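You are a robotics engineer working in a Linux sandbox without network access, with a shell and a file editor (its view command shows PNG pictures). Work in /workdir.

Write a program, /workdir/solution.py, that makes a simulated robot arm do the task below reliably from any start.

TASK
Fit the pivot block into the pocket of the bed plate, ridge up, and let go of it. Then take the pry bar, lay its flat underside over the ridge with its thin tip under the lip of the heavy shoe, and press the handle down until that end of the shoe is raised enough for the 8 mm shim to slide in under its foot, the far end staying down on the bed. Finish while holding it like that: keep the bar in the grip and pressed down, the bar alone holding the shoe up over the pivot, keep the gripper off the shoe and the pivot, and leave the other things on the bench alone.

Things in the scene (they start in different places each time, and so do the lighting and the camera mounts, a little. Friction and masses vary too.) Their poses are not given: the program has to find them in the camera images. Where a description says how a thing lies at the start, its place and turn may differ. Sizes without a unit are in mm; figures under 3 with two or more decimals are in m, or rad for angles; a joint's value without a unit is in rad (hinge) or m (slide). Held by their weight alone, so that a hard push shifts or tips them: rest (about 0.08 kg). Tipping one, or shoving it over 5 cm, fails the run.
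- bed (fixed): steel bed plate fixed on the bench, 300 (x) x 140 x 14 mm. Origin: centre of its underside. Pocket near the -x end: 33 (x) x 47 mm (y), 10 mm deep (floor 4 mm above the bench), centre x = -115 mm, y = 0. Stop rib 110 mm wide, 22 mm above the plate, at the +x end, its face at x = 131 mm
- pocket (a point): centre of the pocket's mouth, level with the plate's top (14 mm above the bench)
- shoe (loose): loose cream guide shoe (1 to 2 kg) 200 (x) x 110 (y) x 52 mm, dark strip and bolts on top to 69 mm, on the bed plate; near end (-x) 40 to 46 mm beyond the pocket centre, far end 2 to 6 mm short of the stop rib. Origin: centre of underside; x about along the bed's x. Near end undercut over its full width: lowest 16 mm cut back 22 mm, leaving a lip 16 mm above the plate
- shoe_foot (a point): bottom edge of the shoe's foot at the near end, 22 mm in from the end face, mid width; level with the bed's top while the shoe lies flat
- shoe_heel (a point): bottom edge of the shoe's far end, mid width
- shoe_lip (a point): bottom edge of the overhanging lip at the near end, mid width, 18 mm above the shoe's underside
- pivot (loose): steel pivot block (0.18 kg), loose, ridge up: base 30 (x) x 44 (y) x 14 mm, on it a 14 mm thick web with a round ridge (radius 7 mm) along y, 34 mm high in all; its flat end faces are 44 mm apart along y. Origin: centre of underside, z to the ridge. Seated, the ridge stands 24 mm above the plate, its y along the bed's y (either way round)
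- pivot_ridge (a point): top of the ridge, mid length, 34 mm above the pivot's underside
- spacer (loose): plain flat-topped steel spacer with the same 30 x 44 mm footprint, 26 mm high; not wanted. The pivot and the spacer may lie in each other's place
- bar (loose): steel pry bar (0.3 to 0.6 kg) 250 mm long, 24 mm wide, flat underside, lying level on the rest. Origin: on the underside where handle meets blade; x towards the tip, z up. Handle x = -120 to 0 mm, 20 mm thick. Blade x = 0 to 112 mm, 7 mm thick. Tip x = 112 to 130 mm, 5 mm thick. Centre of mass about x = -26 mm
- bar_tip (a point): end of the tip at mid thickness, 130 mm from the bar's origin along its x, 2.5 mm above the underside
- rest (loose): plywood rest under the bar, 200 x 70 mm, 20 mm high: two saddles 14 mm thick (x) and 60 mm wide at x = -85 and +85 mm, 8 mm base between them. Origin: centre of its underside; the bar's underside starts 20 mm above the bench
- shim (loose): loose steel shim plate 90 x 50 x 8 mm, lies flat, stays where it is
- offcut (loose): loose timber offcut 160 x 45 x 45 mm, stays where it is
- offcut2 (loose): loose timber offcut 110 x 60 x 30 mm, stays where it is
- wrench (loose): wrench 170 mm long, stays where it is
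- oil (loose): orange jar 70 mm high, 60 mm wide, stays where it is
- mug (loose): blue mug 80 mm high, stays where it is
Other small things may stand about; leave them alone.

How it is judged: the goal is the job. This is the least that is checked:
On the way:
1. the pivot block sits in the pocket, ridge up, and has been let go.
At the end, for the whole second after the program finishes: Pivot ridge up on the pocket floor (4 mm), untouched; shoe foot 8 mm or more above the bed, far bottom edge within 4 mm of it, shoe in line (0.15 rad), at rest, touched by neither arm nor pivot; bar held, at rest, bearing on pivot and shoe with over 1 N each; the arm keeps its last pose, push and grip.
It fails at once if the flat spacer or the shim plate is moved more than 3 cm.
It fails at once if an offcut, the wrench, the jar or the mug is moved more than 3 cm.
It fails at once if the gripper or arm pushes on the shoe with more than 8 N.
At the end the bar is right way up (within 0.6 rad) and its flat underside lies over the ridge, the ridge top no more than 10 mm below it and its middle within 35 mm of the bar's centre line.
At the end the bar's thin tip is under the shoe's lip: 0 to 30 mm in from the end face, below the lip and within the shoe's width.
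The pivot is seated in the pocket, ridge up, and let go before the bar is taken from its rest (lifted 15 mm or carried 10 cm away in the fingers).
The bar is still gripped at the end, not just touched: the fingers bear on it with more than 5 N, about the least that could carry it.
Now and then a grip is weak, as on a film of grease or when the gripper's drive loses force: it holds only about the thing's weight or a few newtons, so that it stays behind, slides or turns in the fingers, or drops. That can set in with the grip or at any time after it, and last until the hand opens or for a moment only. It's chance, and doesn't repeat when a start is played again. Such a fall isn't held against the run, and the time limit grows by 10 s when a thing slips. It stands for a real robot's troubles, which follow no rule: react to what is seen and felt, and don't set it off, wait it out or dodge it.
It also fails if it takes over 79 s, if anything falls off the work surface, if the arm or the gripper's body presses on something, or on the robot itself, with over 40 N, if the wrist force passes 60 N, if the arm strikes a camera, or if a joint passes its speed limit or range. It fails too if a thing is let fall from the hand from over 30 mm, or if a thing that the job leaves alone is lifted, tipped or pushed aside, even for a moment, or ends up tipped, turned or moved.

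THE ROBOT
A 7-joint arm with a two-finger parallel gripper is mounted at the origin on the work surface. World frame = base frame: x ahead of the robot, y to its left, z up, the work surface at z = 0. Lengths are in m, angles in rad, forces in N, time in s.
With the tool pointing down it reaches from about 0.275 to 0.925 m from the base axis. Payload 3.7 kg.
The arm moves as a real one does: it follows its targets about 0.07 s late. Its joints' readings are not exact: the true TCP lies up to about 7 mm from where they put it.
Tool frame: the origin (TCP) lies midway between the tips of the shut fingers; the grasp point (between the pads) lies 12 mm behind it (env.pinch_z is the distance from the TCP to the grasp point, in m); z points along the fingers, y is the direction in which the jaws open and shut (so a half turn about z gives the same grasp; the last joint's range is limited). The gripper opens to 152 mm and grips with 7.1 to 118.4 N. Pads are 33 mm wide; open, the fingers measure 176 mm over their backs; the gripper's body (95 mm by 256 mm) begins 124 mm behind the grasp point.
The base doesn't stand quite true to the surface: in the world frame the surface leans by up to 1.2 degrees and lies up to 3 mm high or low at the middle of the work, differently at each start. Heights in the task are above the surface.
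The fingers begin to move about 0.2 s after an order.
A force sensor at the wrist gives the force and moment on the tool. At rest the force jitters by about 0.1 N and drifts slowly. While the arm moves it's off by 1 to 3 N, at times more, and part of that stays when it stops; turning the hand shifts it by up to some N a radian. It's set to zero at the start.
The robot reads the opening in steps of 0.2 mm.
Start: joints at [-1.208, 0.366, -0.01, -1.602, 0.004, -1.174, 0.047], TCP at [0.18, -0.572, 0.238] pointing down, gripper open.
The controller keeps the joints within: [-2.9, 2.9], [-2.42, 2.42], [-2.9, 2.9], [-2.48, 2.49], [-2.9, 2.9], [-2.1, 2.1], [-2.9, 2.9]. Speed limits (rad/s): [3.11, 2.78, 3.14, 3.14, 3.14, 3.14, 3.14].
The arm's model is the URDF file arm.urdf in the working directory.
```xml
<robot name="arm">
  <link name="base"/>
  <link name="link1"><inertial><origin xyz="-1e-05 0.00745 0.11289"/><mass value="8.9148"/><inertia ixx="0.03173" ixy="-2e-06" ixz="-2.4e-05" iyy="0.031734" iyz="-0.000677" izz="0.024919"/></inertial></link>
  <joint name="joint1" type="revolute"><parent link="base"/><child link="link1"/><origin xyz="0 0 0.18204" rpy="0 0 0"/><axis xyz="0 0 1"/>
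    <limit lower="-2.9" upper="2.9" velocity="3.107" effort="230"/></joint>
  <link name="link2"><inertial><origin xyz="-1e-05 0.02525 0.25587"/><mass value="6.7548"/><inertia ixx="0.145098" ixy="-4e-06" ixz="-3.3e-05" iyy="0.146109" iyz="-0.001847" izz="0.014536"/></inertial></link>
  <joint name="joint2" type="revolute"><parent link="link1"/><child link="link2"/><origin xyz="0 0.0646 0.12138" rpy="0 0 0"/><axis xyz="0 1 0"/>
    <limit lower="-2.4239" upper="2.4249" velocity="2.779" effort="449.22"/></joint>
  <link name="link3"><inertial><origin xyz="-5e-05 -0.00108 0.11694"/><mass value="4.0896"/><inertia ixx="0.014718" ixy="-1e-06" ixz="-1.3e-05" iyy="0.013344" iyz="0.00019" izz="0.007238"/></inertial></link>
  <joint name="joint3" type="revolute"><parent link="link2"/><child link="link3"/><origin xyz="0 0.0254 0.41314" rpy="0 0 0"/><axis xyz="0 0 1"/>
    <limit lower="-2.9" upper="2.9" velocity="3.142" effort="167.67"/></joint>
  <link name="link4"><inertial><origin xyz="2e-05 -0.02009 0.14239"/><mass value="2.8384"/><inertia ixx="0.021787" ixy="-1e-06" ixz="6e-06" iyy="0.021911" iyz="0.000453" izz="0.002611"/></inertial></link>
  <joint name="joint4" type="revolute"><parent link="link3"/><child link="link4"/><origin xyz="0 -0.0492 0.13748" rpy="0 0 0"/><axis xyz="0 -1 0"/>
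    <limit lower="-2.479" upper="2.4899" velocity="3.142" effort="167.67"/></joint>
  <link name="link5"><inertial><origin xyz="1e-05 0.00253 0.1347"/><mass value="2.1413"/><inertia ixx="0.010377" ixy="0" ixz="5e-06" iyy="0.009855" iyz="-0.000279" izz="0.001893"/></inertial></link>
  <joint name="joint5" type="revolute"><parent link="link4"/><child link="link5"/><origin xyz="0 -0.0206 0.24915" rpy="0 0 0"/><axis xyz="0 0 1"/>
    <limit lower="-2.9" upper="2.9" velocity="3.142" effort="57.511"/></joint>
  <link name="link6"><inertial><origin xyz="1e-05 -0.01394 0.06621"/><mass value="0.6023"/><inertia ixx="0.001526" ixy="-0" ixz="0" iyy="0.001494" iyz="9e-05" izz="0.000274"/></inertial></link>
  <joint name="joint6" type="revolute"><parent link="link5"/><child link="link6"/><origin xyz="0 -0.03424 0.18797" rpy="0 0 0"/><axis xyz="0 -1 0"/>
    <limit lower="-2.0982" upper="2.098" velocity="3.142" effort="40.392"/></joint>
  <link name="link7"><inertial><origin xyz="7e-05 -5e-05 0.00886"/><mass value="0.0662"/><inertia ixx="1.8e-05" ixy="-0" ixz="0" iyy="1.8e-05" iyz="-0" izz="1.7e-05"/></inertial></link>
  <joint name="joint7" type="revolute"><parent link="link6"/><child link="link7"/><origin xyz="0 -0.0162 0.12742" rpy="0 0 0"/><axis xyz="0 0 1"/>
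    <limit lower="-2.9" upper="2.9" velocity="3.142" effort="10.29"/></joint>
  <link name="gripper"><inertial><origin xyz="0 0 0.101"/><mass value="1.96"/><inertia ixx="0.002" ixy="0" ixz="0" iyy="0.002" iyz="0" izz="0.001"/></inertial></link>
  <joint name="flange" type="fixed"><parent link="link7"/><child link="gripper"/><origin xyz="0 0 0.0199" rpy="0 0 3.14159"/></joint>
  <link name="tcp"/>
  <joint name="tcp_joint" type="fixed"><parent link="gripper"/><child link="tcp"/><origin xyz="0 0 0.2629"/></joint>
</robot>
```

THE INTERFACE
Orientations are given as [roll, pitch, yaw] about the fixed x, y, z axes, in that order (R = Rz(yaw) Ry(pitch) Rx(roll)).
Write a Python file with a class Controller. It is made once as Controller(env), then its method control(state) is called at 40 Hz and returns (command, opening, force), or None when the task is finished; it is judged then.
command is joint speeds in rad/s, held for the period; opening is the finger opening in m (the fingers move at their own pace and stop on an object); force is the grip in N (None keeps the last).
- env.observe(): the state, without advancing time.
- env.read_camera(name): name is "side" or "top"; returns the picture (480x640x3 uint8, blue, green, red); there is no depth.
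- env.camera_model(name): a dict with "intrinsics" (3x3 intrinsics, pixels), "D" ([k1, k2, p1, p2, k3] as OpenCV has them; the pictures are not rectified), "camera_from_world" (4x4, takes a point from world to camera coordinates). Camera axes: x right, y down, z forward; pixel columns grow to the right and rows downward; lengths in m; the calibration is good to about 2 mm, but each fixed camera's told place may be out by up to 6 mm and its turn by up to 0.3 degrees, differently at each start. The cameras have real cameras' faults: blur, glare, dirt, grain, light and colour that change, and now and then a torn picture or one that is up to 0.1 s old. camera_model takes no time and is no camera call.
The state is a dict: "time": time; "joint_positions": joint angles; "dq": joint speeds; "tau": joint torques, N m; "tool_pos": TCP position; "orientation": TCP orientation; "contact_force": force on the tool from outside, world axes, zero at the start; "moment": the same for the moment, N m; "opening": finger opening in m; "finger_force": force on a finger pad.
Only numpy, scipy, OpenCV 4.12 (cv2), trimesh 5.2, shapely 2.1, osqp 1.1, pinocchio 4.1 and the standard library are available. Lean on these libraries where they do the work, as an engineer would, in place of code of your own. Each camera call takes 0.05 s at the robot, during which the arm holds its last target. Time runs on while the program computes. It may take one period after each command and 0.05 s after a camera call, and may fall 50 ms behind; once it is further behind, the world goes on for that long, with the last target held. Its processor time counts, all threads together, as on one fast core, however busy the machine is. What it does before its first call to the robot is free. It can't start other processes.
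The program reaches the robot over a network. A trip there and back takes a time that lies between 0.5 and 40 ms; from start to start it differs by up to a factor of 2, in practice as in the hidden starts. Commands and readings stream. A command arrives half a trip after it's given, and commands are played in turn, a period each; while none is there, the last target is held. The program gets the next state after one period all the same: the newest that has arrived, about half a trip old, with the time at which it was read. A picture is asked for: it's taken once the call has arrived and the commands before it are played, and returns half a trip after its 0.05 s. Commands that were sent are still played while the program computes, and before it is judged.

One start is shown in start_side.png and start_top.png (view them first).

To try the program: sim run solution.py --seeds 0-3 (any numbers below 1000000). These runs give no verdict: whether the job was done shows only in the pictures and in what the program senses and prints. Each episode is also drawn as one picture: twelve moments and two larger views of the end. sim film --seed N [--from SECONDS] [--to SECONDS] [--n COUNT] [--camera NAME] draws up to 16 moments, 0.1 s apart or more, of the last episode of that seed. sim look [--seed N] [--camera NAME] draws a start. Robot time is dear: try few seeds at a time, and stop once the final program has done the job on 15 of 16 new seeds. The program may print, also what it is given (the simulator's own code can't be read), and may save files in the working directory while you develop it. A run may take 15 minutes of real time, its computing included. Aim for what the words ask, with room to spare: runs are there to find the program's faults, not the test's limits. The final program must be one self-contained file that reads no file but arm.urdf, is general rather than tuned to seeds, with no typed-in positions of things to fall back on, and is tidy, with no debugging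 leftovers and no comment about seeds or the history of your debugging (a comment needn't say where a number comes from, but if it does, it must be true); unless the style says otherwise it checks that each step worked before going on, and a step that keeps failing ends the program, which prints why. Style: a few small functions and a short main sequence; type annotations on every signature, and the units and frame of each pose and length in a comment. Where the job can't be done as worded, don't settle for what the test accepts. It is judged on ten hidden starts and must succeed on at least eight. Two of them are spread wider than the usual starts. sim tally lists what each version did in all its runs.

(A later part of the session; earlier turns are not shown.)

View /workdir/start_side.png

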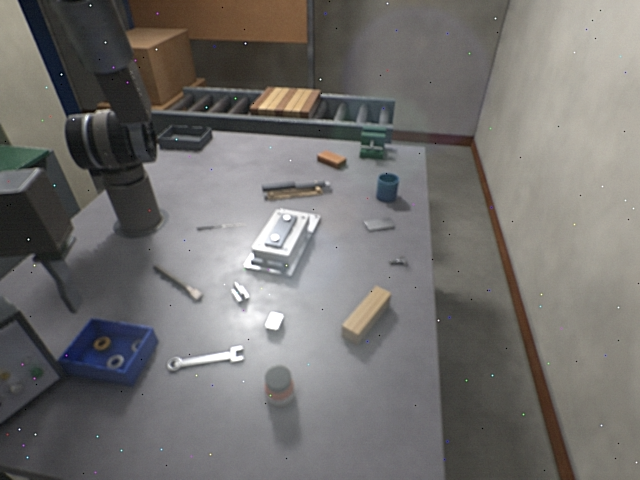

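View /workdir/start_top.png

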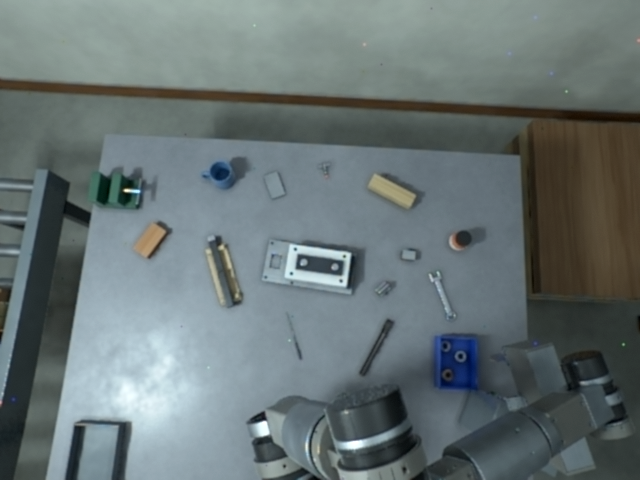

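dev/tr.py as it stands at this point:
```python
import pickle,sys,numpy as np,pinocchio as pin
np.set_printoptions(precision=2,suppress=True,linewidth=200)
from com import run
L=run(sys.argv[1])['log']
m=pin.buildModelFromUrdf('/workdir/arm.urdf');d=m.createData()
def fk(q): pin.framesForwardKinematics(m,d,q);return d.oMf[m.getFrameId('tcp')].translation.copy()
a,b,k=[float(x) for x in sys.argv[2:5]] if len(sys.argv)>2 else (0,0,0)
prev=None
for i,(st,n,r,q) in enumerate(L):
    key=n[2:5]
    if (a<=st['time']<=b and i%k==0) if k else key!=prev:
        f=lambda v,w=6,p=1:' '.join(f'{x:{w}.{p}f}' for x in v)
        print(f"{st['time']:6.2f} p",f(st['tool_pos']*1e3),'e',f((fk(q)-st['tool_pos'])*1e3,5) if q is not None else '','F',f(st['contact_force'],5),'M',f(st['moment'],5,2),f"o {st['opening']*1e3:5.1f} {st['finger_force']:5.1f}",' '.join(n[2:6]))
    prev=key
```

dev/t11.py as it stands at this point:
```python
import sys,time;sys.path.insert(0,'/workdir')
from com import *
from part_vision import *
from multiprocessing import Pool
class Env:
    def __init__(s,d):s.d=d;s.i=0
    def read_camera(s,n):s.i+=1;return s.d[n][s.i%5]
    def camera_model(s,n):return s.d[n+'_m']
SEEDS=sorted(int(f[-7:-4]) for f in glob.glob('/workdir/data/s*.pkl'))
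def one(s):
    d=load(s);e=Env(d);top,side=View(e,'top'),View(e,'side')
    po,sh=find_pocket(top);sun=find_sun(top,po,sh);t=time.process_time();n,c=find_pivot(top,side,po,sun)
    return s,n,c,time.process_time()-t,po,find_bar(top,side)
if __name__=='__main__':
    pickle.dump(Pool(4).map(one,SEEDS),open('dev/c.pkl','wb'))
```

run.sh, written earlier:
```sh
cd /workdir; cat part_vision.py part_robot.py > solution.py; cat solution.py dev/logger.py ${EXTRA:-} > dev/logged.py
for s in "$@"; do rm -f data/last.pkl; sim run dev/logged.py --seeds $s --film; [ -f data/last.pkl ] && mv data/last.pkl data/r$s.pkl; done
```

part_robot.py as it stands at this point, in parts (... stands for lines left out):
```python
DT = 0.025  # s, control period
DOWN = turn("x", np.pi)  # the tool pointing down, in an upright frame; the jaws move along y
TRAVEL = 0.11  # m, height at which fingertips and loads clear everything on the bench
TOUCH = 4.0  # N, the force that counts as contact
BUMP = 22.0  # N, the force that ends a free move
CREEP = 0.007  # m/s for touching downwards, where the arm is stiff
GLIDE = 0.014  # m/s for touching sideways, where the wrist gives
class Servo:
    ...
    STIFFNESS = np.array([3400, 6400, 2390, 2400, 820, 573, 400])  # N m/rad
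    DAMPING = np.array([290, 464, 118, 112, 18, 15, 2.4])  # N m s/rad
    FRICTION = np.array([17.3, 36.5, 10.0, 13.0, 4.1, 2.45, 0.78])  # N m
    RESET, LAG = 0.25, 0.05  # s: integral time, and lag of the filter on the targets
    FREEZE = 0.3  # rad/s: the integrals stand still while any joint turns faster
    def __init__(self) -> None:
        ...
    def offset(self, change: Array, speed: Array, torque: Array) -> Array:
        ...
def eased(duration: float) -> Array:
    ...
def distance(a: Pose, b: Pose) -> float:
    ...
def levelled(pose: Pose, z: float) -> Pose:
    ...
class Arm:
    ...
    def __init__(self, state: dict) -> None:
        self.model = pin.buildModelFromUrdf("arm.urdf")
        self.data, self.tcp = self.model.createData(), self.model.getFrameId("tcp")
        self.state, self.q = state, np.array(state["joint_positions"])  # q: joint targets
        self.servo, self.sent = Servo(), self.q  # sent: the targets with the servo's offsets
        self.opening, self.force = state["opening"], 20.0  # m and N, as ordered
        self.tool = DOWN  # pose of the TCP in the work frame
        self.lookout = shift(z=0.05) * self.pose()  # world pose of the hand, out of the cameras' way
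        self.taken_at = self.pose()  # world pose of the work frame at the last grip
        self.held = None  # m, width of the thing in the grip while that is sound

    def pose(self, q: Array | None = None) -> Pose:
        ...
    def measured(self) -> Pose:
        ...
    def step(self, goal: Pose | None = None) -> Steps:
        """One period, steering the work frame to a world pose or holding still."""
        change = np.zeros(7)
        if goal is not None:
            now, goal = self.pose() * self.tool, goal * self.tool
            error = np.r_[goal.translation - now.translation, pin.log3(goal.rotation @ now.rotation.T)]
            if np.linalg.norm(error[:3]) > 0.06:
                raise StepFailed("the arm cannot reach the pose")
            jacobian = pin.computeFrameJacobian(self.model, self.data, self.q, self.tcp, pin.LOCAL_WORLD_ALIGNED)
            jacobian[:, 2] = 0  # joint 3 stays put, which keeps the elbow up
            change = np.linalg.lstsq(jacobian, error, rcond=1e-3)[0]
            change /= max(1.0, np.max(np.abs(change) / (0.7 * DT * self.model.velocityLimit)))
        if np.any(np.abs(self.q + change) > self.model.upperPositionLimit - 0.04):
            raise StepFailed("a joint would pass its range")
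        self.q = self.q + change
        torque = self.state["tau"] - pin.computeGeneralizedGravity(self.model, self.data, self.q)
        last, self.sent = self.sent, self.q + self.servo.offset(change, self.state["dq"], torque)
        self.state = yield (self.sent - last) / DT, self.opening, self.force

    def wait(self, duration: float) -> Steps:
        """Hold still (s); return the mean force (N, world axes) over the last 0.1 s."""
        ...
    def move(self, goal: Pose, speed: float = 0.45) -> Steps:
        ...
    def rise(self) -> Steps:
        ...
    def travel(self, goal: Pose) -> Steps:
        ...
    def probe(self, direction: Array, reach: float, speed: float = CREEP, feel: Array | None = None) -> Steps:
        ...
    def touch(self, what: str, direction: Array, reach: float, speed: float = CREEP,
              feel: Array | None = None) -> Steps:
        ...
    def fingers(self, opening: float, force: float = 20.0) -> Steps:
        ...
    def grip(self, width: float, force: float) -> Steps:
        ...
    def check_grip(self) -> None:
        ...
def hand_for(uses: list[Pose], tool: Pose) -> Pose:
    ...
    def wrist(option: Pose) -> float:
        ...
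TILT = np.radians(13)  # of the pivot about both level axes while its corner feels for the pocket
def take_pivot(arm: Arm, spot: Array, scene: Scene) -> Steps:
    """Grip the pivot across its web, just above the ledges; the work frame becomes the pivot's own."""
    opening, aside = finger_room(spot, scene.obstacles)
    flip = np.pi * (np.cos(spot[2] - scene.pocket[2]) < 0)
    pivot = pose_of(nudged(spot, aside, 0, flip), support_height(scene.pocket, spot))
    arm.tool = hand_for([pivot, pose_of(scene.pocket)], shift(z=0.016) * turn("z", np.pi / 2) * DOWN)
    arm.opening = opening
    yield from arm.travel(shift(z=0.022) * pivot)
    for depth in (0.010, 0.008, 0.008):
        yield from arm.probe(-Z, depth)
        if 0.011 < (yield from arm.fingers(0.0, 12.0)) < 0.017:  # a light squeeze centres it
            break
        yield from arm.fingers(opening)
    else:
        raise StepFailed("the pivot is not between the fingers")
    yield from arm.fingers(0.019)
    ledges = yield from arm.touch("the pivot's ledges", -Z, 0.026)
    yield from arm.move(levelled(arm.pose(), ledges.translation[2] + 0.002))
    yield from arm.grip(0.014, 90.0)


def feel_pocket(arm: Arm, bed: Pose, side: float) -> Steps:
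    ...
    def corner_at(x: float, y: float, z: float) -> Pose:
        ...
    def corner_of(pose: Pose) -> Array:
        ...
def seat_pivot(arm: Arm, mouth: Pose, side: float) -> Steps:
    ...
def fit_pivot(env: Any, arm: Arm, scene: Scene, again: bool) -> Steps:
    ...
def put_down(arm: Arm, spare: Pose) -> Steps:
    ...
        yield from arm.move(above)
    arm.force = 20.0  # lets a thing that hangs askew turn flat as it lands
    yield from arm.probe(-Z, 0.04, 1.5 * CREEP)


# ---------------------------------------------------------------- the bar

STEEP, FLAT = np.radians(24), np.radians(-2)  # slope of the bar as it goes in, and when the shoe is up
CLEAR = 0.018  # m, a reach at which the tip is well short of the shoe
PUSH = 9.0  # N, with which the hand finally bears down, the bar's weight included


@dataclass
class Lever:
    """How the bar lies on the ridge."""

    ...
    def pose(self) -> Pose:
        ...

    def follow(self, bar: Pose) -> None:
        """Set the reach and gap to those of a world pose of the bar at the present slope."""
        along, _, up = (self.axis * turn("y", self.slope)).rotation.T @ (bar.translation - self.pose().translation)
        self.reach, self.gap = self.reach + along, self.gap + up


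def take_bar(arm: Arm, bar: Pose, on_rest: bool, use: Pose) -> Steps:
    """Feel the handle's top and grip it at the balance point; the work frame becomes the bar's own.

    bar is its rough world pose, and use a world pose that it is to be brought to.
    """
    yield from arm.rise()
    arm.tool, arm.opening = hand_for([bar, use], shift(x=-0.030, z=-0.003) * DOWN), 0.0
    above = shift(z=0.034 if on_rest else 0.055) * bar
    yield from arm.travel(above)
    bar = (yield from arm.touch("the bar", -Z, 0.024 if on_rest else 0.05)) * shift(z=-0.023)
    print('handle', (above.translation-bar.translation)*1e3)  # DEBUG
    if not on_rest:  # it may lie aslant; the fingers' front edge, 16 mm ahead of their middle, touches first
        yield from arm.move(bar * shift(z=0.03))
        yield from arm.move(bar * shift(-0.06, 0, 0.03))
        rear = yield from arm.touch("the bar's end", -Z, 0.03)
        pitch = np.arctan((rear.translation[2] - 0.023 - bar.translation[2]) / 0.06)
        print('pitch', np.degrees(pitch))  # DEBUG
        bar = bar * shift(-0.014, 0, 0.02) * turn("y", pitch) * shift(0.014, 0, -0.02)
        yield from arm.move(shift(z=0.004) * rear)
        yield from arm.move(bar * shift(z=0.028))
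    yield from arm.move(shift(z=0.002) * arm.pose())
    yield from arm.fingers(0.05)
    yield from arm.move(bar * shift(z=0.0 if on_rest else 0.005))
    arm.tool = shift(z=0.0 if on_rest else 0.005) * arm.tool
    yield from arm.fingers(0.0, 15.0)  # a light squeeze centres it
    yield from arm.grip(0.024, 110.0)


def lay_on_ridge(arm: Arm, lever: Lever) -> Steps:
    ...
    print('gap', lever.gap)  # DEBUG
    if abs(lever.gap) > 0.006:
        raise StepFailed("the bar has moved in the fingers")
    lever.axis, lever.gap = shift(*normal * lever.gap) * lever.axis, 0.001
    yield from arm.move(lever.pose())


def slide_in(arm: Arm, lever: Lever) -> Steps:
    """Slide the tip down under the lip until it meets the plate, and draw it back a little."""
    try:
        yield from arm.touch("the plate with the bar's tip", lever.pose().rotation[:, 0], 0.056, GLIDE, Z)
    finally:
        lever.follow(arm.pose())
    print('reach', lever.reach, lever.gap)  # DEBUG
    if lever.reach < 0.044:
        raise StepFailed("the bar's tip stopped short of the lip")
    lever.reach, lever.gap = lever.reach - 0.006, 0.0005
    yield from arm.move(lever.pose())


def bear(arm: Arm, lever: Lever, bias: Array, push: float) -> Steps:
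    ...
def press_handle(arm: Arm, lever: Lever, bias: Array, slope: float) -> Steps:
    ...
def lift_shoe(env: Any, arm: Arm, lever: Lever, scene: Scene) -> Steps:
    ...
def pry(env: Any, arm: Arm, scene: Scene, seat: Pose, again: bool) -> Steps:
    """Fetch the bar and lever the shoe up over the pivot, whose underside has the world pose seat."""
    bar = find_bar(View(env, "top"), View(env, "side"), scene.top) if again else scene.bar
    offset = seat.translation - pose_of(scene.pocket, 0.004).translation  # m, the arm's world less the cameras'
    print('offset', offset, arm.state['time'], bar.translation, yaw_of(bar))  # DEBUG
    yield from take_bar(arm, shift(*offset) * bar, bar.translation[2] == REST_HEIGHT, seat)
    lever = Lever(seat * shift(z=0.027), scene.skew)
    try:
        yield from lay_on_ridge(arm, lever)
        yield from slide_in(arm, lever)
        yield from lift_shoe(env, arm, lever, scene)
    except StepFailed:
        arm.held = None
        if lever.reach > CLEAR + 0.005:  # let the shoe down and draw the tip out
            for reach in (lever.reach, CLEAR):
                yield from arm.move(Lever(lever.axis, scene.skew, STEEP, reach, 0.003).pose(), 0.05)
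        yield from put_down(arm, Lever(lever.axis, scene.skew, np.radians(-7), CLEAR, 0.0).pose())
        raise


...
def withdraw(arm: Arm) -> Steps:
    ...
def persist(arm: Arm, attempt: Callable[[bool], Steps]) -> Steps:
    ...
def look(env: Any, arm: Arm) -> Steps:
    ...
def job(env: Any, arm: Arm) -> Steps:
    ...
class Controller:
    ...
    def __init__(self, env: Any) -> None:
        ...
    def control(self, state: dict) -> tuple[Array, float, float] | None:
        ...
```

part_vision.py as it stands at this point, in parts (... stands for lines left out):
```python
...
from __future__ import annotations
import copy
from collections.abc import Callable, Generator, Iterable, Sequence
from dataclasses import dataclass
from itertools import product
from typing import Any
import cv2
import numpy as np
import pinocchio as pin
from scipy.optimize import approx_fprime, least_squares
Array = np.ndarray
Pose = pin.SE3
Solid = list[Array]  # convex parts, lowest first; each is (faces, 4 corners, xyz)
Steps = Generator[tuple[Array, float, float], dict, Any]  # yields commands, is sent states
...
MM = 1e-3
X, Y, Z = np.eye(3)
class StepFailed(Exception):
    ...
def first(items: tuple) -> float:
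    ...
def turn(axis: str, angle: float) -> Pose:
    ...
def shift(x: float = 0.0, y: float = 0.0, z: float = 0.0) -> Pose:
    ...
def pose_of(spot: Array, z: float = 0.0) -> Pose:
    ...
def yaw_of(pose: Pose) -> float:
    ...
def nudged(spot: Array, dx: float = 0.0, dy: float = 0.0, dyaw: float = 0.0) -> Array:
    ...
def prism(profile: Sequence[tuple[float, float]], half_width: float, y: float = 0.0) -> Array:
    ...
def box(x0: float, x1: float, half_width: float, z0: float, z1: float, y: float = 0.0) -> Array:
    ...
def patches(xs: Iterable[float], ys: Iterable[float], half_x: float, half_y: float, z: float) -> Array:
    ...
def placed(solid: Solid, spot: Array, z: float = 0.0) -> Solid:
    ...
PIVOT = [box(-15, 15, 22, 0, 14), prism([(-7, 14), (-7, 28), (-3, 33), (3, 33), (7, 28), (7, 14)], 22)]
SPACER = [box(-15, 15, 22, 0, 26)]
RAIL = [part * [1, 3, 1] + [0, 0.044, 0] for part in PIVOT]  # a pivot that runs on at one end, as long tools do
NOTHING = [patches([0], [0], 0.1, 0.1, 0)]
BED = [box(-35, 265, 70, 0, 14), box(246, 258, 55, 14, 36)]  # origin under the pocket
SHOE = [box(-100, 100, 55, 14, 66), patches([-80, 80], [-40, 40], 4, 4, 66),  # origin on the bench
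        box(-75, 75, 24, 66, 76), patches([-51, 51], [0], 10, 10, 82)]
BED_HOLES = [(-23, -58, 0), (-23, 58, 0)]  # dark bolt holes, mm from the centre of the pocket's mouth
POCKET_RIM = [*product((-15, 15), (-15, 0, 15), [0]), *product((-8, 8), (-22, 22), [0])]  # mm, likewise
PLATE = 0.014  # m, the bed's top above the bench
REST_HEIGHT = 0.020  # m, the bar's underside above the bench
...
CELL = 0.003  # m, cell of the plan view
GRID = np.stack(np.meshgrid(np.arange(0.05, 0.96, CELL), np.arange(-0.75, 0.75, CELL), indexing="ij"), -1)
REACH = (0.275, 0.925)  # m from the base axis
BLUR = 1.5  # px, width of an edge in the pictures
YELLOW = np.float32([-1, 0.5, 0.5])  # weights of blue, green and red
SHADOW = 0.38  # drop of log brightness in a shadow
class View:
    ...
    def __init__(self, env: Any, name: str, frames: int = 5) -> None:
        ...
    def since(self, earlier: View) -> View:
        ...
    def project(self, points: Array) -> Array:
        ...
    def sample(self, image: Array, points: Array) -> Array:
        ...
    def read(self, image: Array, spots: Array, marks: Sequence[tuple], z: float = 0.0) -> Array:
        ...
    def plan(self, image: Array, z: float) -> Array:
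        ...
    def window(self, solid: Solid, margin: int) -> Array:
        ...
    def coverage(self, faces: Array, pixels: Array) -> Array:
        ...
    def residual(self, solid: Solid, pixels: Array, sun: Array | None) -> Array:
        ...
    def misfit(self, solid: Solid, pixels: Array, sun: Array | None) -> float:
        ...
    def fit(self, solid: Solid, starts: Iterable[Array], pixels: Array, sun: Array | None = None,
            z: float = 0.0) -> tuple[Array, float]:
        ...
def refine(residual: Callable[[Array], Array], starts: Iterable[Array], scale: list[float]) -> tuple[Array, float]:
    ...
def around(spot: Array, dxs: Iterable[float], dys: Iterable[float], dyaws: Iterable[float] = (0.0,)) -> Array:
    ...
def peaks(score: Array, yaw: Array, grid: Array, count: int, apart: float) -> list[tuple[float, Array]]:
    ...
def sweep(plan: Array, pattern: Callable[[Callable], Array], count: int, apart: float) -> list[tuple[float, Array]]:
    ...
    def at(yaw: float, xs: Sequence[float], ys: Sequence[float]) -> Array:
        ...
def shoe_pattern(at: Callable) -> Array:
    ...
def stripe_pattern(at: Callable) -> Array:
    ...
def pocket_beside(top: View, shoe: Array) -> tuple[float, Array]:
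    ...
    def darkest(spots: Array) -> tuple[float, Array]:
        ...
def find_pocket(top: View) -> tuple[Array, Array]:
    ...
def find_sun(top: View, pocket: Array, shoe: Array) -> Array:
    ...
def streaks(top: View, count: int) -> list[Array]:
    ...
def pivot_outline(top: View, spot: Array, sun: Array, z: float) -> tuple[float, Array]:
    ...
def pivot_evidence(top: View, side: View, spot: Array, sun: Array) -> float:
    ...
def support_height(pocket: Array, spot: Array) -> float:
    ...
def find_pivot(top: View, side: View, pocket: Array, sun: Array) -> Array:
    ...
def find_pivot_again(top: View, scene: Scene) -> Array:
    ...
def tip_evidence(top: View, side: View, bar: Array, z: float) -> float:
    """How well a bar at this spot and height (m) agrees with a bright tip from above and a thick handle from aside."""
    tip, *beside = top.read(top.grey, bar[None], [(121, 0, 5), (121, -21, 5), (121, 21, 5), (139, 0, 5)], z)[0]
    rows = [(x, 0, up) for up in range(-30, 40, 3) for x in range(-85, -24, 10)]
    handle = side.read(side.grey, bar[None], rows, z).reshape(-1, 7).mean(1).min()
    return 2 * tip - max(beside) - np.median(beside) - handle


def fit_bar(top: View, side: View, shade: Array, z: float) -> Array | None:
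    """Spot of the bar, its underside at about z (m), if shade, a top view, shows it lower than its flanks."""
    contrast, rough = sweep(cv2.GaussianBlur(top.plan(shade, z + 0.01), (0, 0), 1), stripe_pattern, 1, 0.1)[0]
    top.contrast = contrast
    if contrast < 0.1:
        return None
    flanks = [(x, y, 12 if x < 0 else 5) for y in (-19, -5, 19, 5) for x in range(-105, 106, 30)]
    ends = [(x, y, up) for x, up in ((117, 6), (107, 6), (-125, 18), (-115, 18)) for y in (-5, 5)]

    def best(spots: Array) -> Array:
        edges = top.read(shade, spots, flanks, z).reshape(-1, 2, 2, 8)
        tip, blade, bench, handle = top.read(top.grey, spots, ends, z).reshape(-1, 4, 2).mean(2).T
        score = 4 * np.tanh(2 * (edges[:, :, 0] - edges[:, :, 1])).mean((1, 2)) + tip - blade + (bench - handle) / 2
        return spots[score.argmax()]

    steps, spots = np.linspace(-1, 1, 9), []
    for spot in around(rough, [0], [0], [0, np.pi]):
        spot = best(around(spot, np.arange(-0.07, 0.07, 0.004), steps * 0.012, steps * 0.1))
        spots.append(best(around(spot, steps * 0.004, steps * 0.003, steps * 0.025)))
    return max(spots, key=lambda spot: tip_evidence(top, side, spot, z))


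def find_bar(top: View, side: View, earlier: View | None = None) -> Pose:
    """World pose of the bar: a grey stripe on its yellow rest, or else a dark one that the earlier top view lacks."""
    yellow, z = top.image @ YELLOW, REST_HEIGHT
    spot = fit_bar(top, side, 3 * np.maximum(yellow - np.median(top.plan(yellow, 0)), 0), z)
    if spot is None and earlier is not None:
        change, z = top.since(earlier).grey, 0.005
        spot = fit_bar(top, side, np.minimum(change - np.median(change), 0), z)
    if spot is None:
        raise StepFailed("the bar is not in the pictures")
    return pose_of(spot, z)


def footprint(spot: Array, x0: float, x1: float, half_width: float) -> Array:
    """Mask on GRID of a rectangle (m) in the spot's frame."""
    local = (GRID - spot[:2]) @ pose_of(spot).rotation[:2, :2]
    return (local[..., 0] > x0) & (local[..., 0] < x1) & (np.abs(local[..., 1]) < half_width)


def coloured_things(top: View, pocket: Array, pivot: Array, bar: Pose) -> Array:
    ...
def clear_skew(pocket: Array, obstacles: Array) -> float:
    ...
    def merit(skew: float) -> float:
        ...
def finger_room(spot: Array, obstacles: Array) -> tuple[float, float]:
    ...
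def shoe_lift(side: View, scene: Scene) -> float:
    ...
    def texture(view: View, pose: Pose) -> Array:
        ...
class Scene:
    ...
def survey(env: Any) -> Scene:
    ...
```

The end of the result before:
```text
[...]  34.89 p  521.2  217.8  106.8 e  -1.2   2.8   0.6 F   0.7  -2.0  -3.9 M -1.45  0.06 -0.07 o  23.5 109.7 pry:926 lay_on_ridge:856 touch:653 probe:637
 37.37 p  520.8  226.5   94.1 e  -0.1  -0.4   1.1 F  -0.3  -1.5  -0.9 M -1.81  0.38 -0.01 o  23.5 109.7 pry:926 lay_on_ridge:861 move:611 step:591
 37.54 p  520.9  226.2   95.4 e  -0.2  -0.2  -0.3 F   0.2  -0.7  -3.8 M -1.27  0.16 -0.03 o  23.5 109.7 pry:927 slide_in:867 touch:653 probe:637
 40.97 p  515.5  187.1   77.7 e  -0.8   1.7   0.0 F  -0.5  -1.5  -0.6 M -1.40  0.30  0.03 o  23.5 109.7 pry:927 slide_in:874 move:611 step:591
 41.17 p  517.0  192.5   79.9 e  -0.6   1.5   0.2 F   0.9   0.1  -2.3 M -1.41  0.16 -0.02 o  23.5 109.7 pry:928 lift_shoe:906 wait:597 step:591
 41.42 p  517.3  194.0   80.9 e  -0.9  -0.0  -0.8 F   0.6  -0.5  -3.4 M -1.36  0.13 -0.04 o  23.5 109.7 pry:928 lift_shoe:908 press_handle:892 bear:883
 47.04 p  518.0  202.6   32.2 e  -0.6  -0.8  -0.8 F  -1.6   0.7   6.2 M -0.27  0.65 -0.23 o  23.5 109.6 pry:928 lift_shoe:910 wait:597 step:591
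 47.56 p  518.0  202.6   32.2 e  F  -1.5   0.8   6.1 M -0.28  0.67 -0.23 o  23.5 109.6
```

```bash
cd /workdir && python3 - <<'E'
s=open('part_robot.py').read()
def rep(a,b):
    global s
    assert s.count(a)==1,a
    s=s.replace(a,b)
rep('''    for depth in (0.010, 0.008, 0.008):
        yield from arm.probe(-Z, depth)
        if 0.011 < (yield from arm.fingers(0.0, 12.0)) < 0.017:  # a light squeeze centres it
            break
        yield from arm.fingers(opening)
''','''    width = 0.0
    for step in (0.012, 0.008, 0.008):
        yield from arm.probe(-Z if width < 0.014 else Z, step)  # down to the web, or up from the base
        width = yield from arm.fingers(0.0, 12.0)  # a light squeeze centres it
        if abs(width - 0.014) < 0.003:
            break
        yield from arm.fingers(opening)
''')
rep('np.radians(24), np.radians(-2)','np.radians(24), np.radians(-1)')
a=s.index('def take_bar');b=s.index('def slide_in')
s=s[:a]+'''def feel_slope(arm: Arm, bar: Pose) -> Steps:
    """Touch the handle again, 60 mm further back; returns the bar's world pose, given as if level, with its pitch."""
    yield from arm.move(bar * shift(z=0.028))
    yield from arm.move(bar * shift(-0.06, 0, 0.028))
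    rear = yield from arm.touch("the bar's end", -Z, 0.025)
    pitch = np.arctan((rear.translation[2] - 0.023 - bar.translation[2]) / 0.06)
    print('pitch', np.degrees(pitch))  # DEBUG
    edge = shift(BALANCE - 0.016 * np.sign(pitch), 0, 0.02)  # where the fingers' uphill edge met the handle
    bar = bar * edge * turn("y", pitch) * edge.inverse()
    yield from arm.move(shift(z=0.006) * rear)
    yield from arm.move(bar * shift(z=0.028))
    return bar


def take_bar(arm: Arm, bar: Pose, on_rest: bool, use: Pose) -> Steps:
    """Feel the handle's top and grip it at the balance point; the work frame becomes the bar's own.

    bar is its rough world pose, and use a world pose that it is to be brought to.
    """
    yield from arm.rise()
    arm.tool, arm.opening = hand_for([bar, use], shift(BALANCE, 0, -0.003) * DOWN), 0.0
    above = shift(z=0.034 if on_rest else 0.05) * bar
    yield from arm.travel(above)
    bar = (yield from arm.touch("the bar", -Z, 0.024 if on_rest else 0.045)) * shift(z=-0.023)
    print('handle', (above.translation-bar.translation)*1e3)  # DEBUG
    if not on_rest:
        bar = yield from feel_slope(arm, bar)
    yield from arm.move(shift(z=0.002) * arm.pose())
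    yield from arm.fingers(0.05)
    yield from arm.move(bar * shift(z=0.0 if on_rest else 0.007))
    yield from arm.fingers(0.0, 15.0)  # a light squeeze centres it
    arm.tool = shift(z=bar.actInv(arm.measured().translation)[2]) * arm.tool
    yield from arm.grip(0.024, 110.0)


def lay_on_ridge(arm: Arm, lever: Lever) -> Steps:
    """Bring the blade down on the ridge, short of the shoe; that shows how the bar is pitched in the fingers."""
    yield from arm.travel(lever.pose())
    lever.follow((yield from arm.touch("the ridge", -lever.pose().rotation[:, 2], 0.022)))
    print('gap', lever.gap)  # DEBUG
    pitch = lever.gap / (0.130 - lever.reach - BALANCE)
    arm.tool, lever.gap = shift(BALANCE) * turn("y", -pitch) * shift(-BALANCE) * arm.tool, 0.001
    yield from arm.move(lever.pose())


'''+s[b:]
rep('PUSH = 9.0 ','BALANCE = -0.030  # m along the bar\'s x, where it is gripped\nPUSH = 9.0 ')
open('part_robot.py','w').write(s)
E
cat > dev/fault.py <<'E'

_L = Controller
_FAULT = open('/workdir/dev/fault.txt').read().split()
class Controller(_L):
    """weak <phase> <periods>: minimum grip force from then until the hand opens; drop: open a little for 0.5 s"""
    todo=[(_FAULT[i],_FAULT[i+1],int(_FAULT[i+2])) for i in range(0,len(_FAULT),3)]; n=0; on=None; k=0
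    def control(s, st):
        r=super().control(st)
        if r is None: return r
        g=s.steps; names=[]
        while g is not None and getattr(g,'gi_frame',None) is not None:
            names.append(g.gi_code.co_name); g=g.gi_yieldfrom
        if s.on is None and s.todo and all(p in names for p in s.todo[0][1].split('/')):
            s.n+=1
            if s.n>=s.todo[0][2]: s.on=s.todo.pop(0)[0]; s.n=0; s.k=0; s.w=st['opening']; print('FAULT',s.on,st['time'])
        if s.on=='end': return None
        if s.on and r[1]>0.001: s.on=None
        if s.on=='weak': return r[0],r[1],7.1
        if s.on=='drop':
            s.k+=1
            if s.k>45: s.on=None
            return r[0],s.w+0.006,r[2]
        return r
E
echo "weak feel_pocket/touch 70 end take_bar 30" > dev/fault.txt; EXTRA=dev/fault.py bash dev/run.sh 6
echo "weak press_handle 90" > dev/fault.txt; EXTRA=dev/fault.py bash dev/run.sh 7
```

```text
seed 6: ran (44.01 s, 2.0 s of it while the program computed)
  peaks (forces smoothed over 0.04 s; joint_speed as a share of its limit): {'wrist_N': 11.02, 'joint_speed': 0.45}
  printed:
    FAULT weak 14.4667
    Trying again: the grip is unsound, with 7 N at 14.0 mm.
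    again [(-0.2, array([ 0.059, -0.739, -0.276])), (2.0, array([0.677, 0.18 , 1.478])), (0.5, array([ 0.715,  0.137, -0.02 ]))]
    seat 0.010485943161354507 [-0.0005 -0.     -0.0105]
    offset [0.0004 0.0028 0.007 ] 41.9833 [0.3732 0.3012 0.02  ] 0.3615658503988659
    FAULT end 42.7083
seed 6 drawn, picture: /workdir/pics/film_64_6.png
1 run
seed 7: stopped at 79.00 s: out of time (79.0 s, 2.27 s of it while the program computed)
  peaks (forces smoothed over 0.04 s; joint_speed as a share of its limit): {'wrist_N': 12.21, 'joint_speed': 0.69}
  printed:
    seat 0.008453500627624823 [ 0.0003  0.0001 -0.0085]
    offset [0.0016 0.0018 0.0062] 25.6167 [0.5416 0.2586 0.02  ] -0.46369219055841193
    handle [-0.3321 -0.0383 30.6437]
    gap -0.002115295466713527
    reach 0.05801971024347104 0.0004975696285680973
    FAULT weak 42.2917
    Trying again: the grip is unsound, with 7 N at 24.2 mm.
    offset [0.0016 0.0018 0.0062] 50.9667 [0.5083 0.1917 0.02  ] 1.3816370614359172
    handle [-0.0491 -0.0958 37.4816]
    gap 0.0019860636560152557
    reach 0.05969545446418763 0.0004685137245565033
    push 9.042500401118364 9.277611471668479 -0.004438916280700188
    lift [0.6218 0.002  0.004 ] flat 0.62
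    push 9.544615824634644 9.6123042217362 -0.0027466661459980436
    lift [0.639 0.002 0.004] flat 0.64
seed 7 drawn, picture: /workdir/pics/film_65_7.png
1 run
```

View /workdir/pics/film_65_7.png

```bash
cd /workdir && cat > dev/tl.sh <<'E'
python3 dev/tr.py $1 | cut -c1-200 | python3 -c "
import sys,re
prev=None
for l in sys.stdin:
    n=l.split()[-4:]; n=[x for x in n if ':' in x and not x.startswith(('step','wait'))]
    k=n[:2]+[x for x in n[2:3] if x.startswith(('travel','rise'))]
    if k!=prev and float(l.split()[0])>${2:-0}: print(l.rstrip())
    prev=k
"
E
bash dev/tl.sh 7 40; sim film --seed 7 --from 42 --to 66 --n 12 --camera top
```

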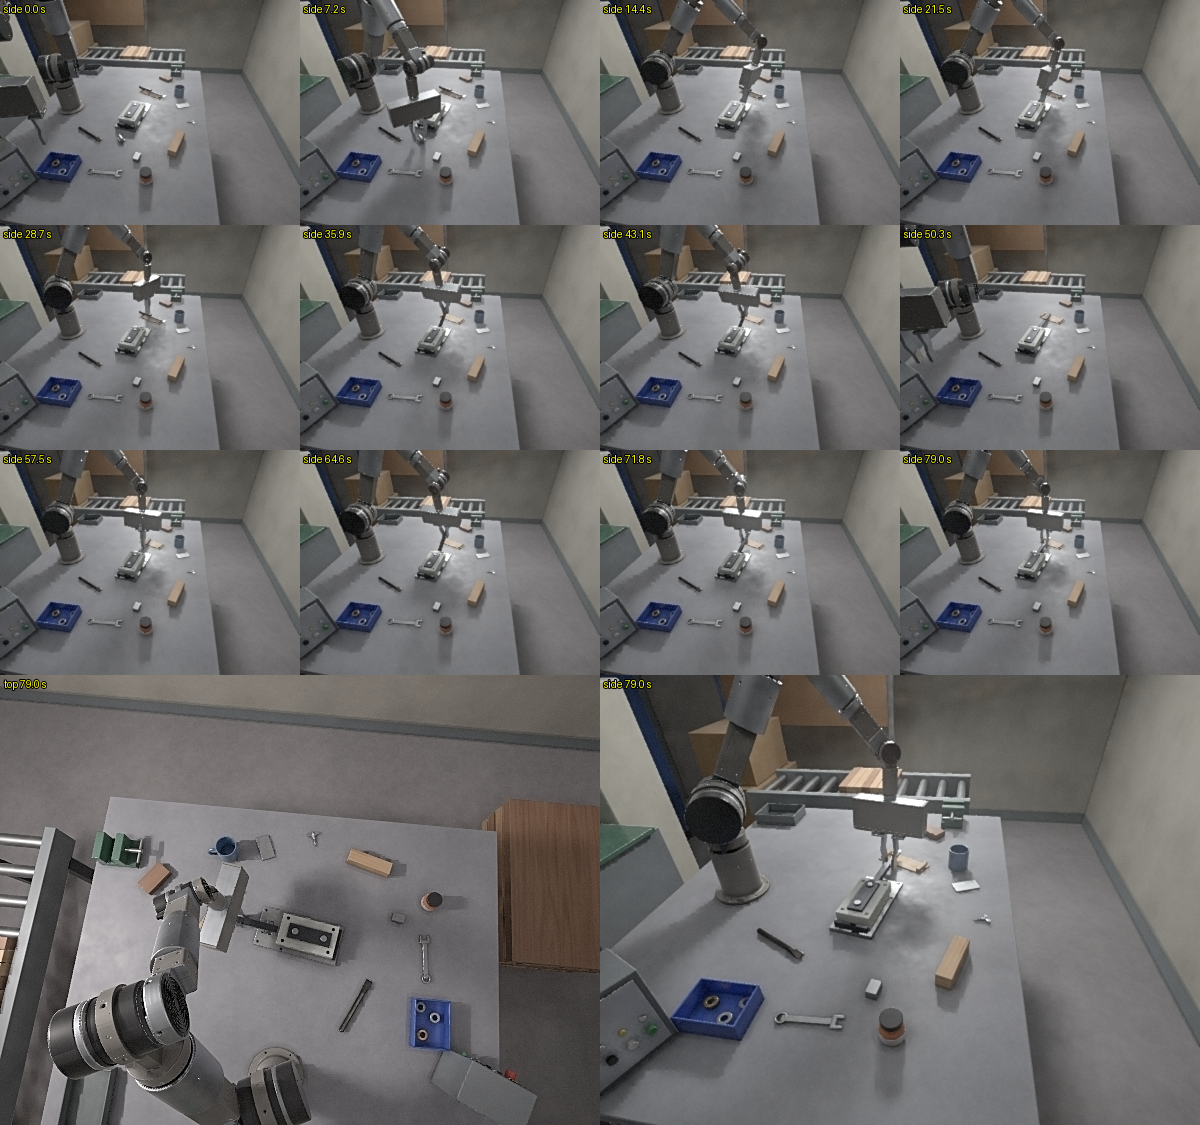

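```text
 40.07 p  512.7  177.9   83.8 e  -0.8  -0.2  -0.7 F  -0.3  -0.3  -3.6 M -1.29  0.20 -0.01 o  23.5 109.5 pry:936 lift_shoe:916 press_handle:900 bear:891
 42.32 p  514.0  184.9   59.3 e  -1.0  -0.5  -2.0 F   1.1  -0.4  -1.5 M -0.42 -0.19 -0.00 o  24.2   7.1 pry:941 move:611 step:591
 42.89 p  513.7  174.3   84.8 e  -1.9   2.4   0.6 F  -0.5  -2.2  -4.2 M -1.30  0.18 -0.03 o  24.0   7.1 pry:941 move:615 step:591
 42.92 p  513.7  173.9   85.1 e  -2.0   2.9   0.3 F   0.4  -2.1  -4.1 M -1.35  0.07 -0.08 o  24.0   7.1 pry:941 move:611 step:591
 43.59 p  517.4  207.8  100.4 e  -0.7  -0.3  -1.1 F  -0.1   0.4  -4.3 M -1.16  0.19 -0.02 o  24.0   7.1 pry:941 move:615 step:591
 43.62 p  517.4  207.9  100.4 e  -0.7  -0.5  -1.1 F  -0.1   0.3  -4.5 M -1.20  0.19 -0.01 o  24.0   7.1 pry:942 put_down:791 move:611 step:591
 43.79 p  517.4  207.8  100.4 e  -0.7  -0.4  -1.1 F   0.1   0.0  -4.3 M -1.29  0.18 -0.02 o  24.0   7.1 pry:942 put_down:792 move:611 step:591
 44.69 p  517.4  218.8   45.9 e   0.9  -1.9   1.1 F  -0.1   0.7  -5.3 M  0.54 -0.07 -0.01 o  24.0   7.1 pry:942 put_down:794 probe:637 wait:597
 47.47 p  518.3  217.0   22.4 e  -0.7  -0.5   1.1 F  -1.9   1.5  12.5 M  0.30  0.54 -0.08 o  24.0   7.1 withdraw:950 fingers:663 step:591
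 47.94 p  518.0  216.7   23.6 e  -0.4  -0.2  -0.1 F  -0.0  -0.3   0.1 M  0.27 -0.04  0.00 o  36.0   0.0 withdraw:952 travel:626 rise:622 move:611
 48.59 p  520.3  217.2  114.4 e  -2.7  -0.7  -4.4 F   0.2  -0.9   2.3 M -0.01 -0.03  0.01 o  36.0   0.0 withdraw:952 travel:627 move:611 step:591
 50.59 p  178.0 -573.0  288.8 e   2.0   1.2  -1.0 F  -0.1   0.2   0.1 M  0.01 -0.00  0.00 o  36.0   0.0 withdraw:952 travel:628 move:611 step:591
 50.77 p  177.9 -572.7  289.2 e   2.1   0.9  -1.4 F  -0.3   0.0  -0.4 M  0.04  0.01  0.01 o  36.0   0.0 withdraw:953 wait:597 step:591
 50.97 p  178.0 -573.1  289.4 e   2.0   1.3  -1.7 F  -0.2  -0.2  -0.3 M  0.01 -0.00 -0.02 o  36.0   0.0 pry:931 take_bar:849 travel:627 move:611
 54.31 p  504.4  164.9  107.1 e  -0.2  -0.9  -0.2 F  -0.8  -0.7  -0.4 M  0.00 -0.01  0.02 o   0.5   0.0 pry:931 take_bar:849 travel:628 move:611
 54.81 p  502.8  163.9   55.6 e   1.4   0.1   1.6 F  -0.9  -1.0  -3.4 M  0.03  0.03  0.01 o   0.5   0.0 pry:931 take_bar:850 touch:653 probe:637
 57.33 p  504.2  164.1   42.6 e  -0.7  -0.2   1.2 F  -1.2   0.0   6.0 M -0.11  0.14 -0.01 o   0.5   3.4 pry:931 take_bar:854 move:611 step:591
 57.51 p  504.0  164.1   45.7 e  -0.5  -0.2   0.0 F  -1.2  -0.1  -0.0 M  0.01  0.00  0.02 o   0.5   0.0 pry:931 take_bar:855 fingers:663 step:591
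 58.13 p  504.3  164.2   46.6 e  -0.7  -0.3  -1.0 F  -0.6  -0.3  -0.1 M  0.04  0.00  0.01 o  49.8   0.0 pry:931 take_bar:856 move:611 step:591
 58.51 p  503.6  163.6   18.9 e   0.7   0.5   0.7 F  -0.5  -0.8  -1.8 M  0.01  0.04  0.01 o  50.0   0.0 pry:931 take_bar:857 fingers:663 step:591
 58.96 p  503.1  163.6   17.3 e   1.1   0.5   2.3 F  -0.8  -0.7  -0.4 M -0.12  0.05  0.06 o  23.8  14.9 pry:931 take_bar:859 grip:670 fingers:663
 59.26 p  504.3  163.5   19.4 e  -0.1   0.7   0.4 F  -0.9  -0.6  -3.9 M -0.14  0.02  0.04 o  23.0 109.9 pry:934 lay_on_ridge:864 travel:626 rise:622
 59.88 p  506.9  163.9  108.0 e  -2.7   0.2  -3.4 F  -0.9  -0.1  -0.9 M -0.12 -0.04  0.02 o  23.0 109.9 pry:934 lay_on_ridge:864 travel:627 move:611
 63.01 p  517.1  205.4  105.1 e  -0.8  -0.5  -0.5 F   0.1  -0.7  -3.7 M  0.23 -0.06  0.01 o  23.0 109.9 pry:934 lay_on_ridge:864 travel:628 move:611
 63.81 p  517.6  201.9  105.0 e  -1.4   2.7   0.6 F   0.9  -1.7  -4.2 M -1.25  0.09 -0.04 o  23.0 109.9 pry:934 lay_on_ridge:865 touch:653 probe:637
 65.36 p  516.8  208.1   98.3 e  -0.2  -1.0   0.7 F  -0.4  -0.1  -0.4 M -1.13  0.35 -0.02 o  23.0 109.8 pry:934 lay_on_ridge:869 move:611 step:591
 65.53 p  517.1  208.0   97.8 e  -0.3   0.4  -0.3 F   0.4  -0.7  -2.6 M -1.12  0.12 -0.03 o  23.0 109.9 pry:935 slide_in:875 touch:653 probe:637
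 69.11 p  510.9  169.4   79.9 e  -0.9   1.6   0.0 F   3.5  11.8  -1.6 M  2.67 -0.84 -0.00 o  23.0 110.0 pry:935 slide_in:882 move:611 step:591
 69.31 p  511.4  174.0   81.2 e   0.2   2.1   1.2 F   0.4   0.7  -3.5 M -0.91  0.12 -0.00 o  23.0 109.9 pry:936 lift_shoe:914 wait:597 step:591
 69.56 p  512.4  175.3   82.8 e  -0.7   0.8  -0.5 F   0.2  -0.6  -4.1 M -1.05  0.17 -0.00 o  23.0 109.9 pry:936 lift_shoe:916 press_handle:900 bear:891
 75.43 p  513.7  183.3   33.2 e  -0.9  -0.3  -0.6 F  -0.2   0.6   5.2 M -0.41  0.12 -0.05 o  23.0 109.8 pry:936 lift_shoe:918 wait:597 step:591
 76.00 p  513.7  183.3   33.2 e  -0.9  -0.3  -0.6 F  -0.1   0.8   5.1 M -0.43  0.12 -0.05 o  23.0 109.8 pry:936 lift_shoe:916 press_handle:900 bear:891
 78.17 p  511.7  181.6   28.3 e   1.0   0.8   1.6 F   1.3  -0.8   5.7 M -0.84 -0.32  0.17 o  23.0 109.8 pry:936 lift_shoe:918 wait:597 step:591
 78.69 p  511.7  181.7   28.3 e   1.0   0.8   1.6 F   1.3  -0.9   5.6 M -0.88 -0.31  0.17 o  23.0 109.8 pry:936 lift_shoe:916 press_handle:900 bear:891
picture: /workdir/pics/part_1_7.png
```

```bash
cd /workdir && cat > dev/t16.py <<'E'
from t11 import *
class E2:
    def __init__(s,d):s.d=d;s.i={'top':0,'side':0}
    def read_camera(s,n):s.i[n]+=1;return s.d[n][s.i[n]-1]
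    def camera_model(s,n):return s.d[n+'_m']
if __name__=='__main__':
    d=run(sys.argv[1]);e=E2(d);S=survey(e);t,sd=View(e,'top'),View(e,'side')
    b=find_bar(t,sd,S.top);print(b.translation,yaw_of(b),t.contrast)
    def crop(v,im,r,k):
        u,w=v.project(b.translation).astype(int);return cv2.resize(im[w-r:w+r,u-r:u+r],None,fx=k,fy=k,interpolation=cv2.INTER_CUBIC)
    f=lambda v:(np.exp(v.image)-20).clip(0,255).astype(np.uint8)
    g=lambda a,b:((a.image-b.image)*150+128).clip(0,255).astype(np.uint8)
    cv2.imwrite('pics/a.png',np.vstack([np.hstack([crop(t,f(t),80,4),crop(t,g(t,S.top),80,4)]),np.hstack([crop(sd,f(sd),80,4),crop(sd,g(sd,S.side),80,4)])]))
E
python3 dev/t16.py 7
```

View /workdir/pics/a.png

```text
[0.50828469 0.19168146 0.02      ] 1.3816370614359172 0.21601684391498566
```

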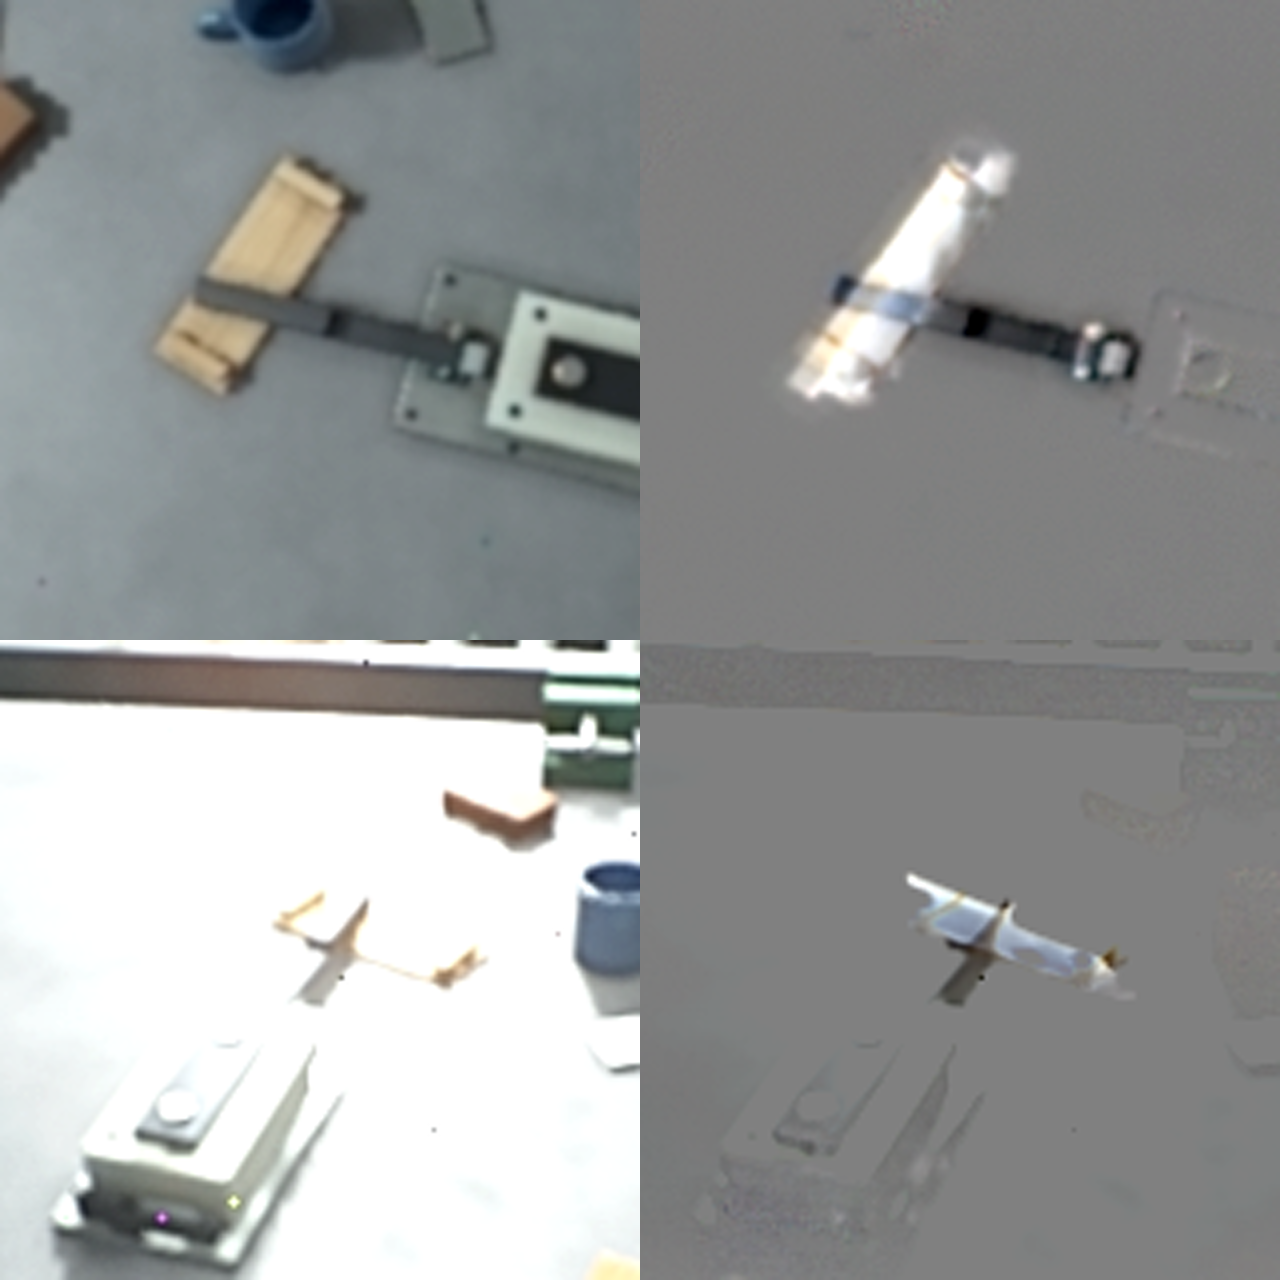

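```bash
cd /workdir && python3 - <<'E'
s=open('part_vision.py').read()
def rep(a,b):
    global s
    assert s.count(a)==1,a
    s=s.replace(a,b)
rep('''def fit_bar(top: View, side: View, shade: Array, z: float) -> Array | None:
    """Spot of the bar, its underside at about z (m), if shade, a top view, shows it lower than its flanks."""''',
'''def fit_bar(top: View, shade: Array, z: float) -> list[Array]:
    """The bar's spot either way round, its underside at about z (m); in shade, a top view, it is the darker."""''')
rep('''    top.contrast = contrast
    if contrast < 0.1:
        return None
''','''    if contrast < 0.1:
        raise StepFailed("the bar is not in the picture")
''')
rep("    return max(spots, key=lambda spot: tip_evidence(top, side, spot, z))\n","    return spots\n")
a=s.index('def find_bar');b=s.index('def footprint')
s=s[:a]+'''def bar_on_rest(top: View) -> list[Array]:
    """The bar's spot either way round: a grey stripe on its yellow rest."""
    yellow = top.image @ YELLOW
    return fit_bar(top, 3 * np.maximum(yellow - np.median(top.plan(yellow, 0)), 0), REST_HEIGHT)


def find_bar(top: View, side: View) -> Pose:
    """World pose of the bar on its rest."""
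    return pose_of(max(bar_on_rest(top), key=lambda spot: tip_evidence(top, side, spot, REST_HEIGHT)), REST_HEIGHT)


def find_bar_again(top: View, scene: Scene, last: Pose) -> Pose:
    """World pose of the bar after a mishap, given the world pose at which the fingers last had it."""
    moved = scene.bar.actInv(last)
    if np.linalg.norm(moved.translation[:2]) < 0.035 and abs(yaw_of(moved)) < 0.3:
        spots, z = bar_on_rest(top), REST_HEIGHT
    else:
        z = 0.01
        spots = fit_bar(top, np.minimum(top.since(scene.top).grey, 0.3), z)
    return pose_of(max(spots, key=lambda spot: np.cos(spot[2] - yaw_of(last))), z)


'''+s[b:]
open('part_vision.py','w').write(s)
s=open('part_robot.py').read()
rep('''        self.taken_at = self.pose()  # world pose of the work frame at the last grip
''','''        self.taken_at = self.had_at = self.pose()  # world poses of the held thing: when gripped, when last felt
''')
rep('''self.opening, self.force

    def wait''','''self.opening, self.force
        if self.state["finger_force"] > 0.5 and self.state["opening"] > 0.008:
            self.had_at = self.pose()

    def wait''')
rep('find_bar(View(env, "top"), View(env, "side"), scene.top) if again','find_bar_again(View(env, "top"), scene, arm.had_at) if again')
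rep('''    yield from arm.rise()
    arm.tool, arm.opening = hand_for([bar''','''    yield from arm.rise()
    arm.had_at = bar
    arm.tool, arm.opening = hand_for([bar''')
rep("0.034 if on_rest else 0.05)","0.034 if on_rest else 0.045)")
rep("0.024 if on_rest else 0.045)","0.024 if on_rest else 0.042)")
open('part_robot.py','w').write(s)
s=open('dev/t16.py').read()
rep("b=find_bar(t,sd,S.top);print(b.translation,yaw_of(b),t.contrast)","b=find_bar_again(t,S,pose_of(S.pocket));print(b.translation,yaw_of(b),pose_of(S.pocket).actInv(b).translation,S.pocket)")
open('dev/t16.py','w').write(s)
E
python3 dev/t16.py 7;  EXTRA=dev/fault.py bash dev/run.sh 7
```

```text
[0.50842875 0.15568043 0.01      ] -1.730702911834783 [-0.07747941  0.00133329  0.01      ] [0.49480512 0.07939652 4.55286763]
seed 7: stopped at 79.00 s: out of time (79.0 s, 1.74 s of it while the program computed)
  peaks (forces smoothed over 0.04 s; joint_speed as a share of its limit): {'wrist_N': 10.63, 'joint_speed': 0.69}
  printed:
    seat 0.008450421628282852 [ 0.0003  0.0001 -0.0085]
    offset [0.0015 0.0019 0.0062] 25.075 [0.5416 0.2586 0.02  ] -0.46369219055841193
    handle [-0.2948 -0.0103 30.6574]
    gap -0.001957881039590265
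    reach 0.05774534875310473 0.0005057738700047172
    FAULT weak 41.7
    Trying again: the grip is unsound, with 7 N at 24.2 mm.
    offset [0.0015 0.0019 0.0062] 50.375 [0.5076 0.1548 0.01  ] -1.730702911834783
    handle [-0.5976  0.8651 29.8249]
    pitch -5.107931920718975
    Trying again: did not feel the ridge.
    offset [0.0015 0.0019 0.0062] 73.75 [0.5147 0.2198 0.01  ] -1.7265792519943288
seed 7 drawn, picture: /workdir/pics/film_66_7.png
1 run
```

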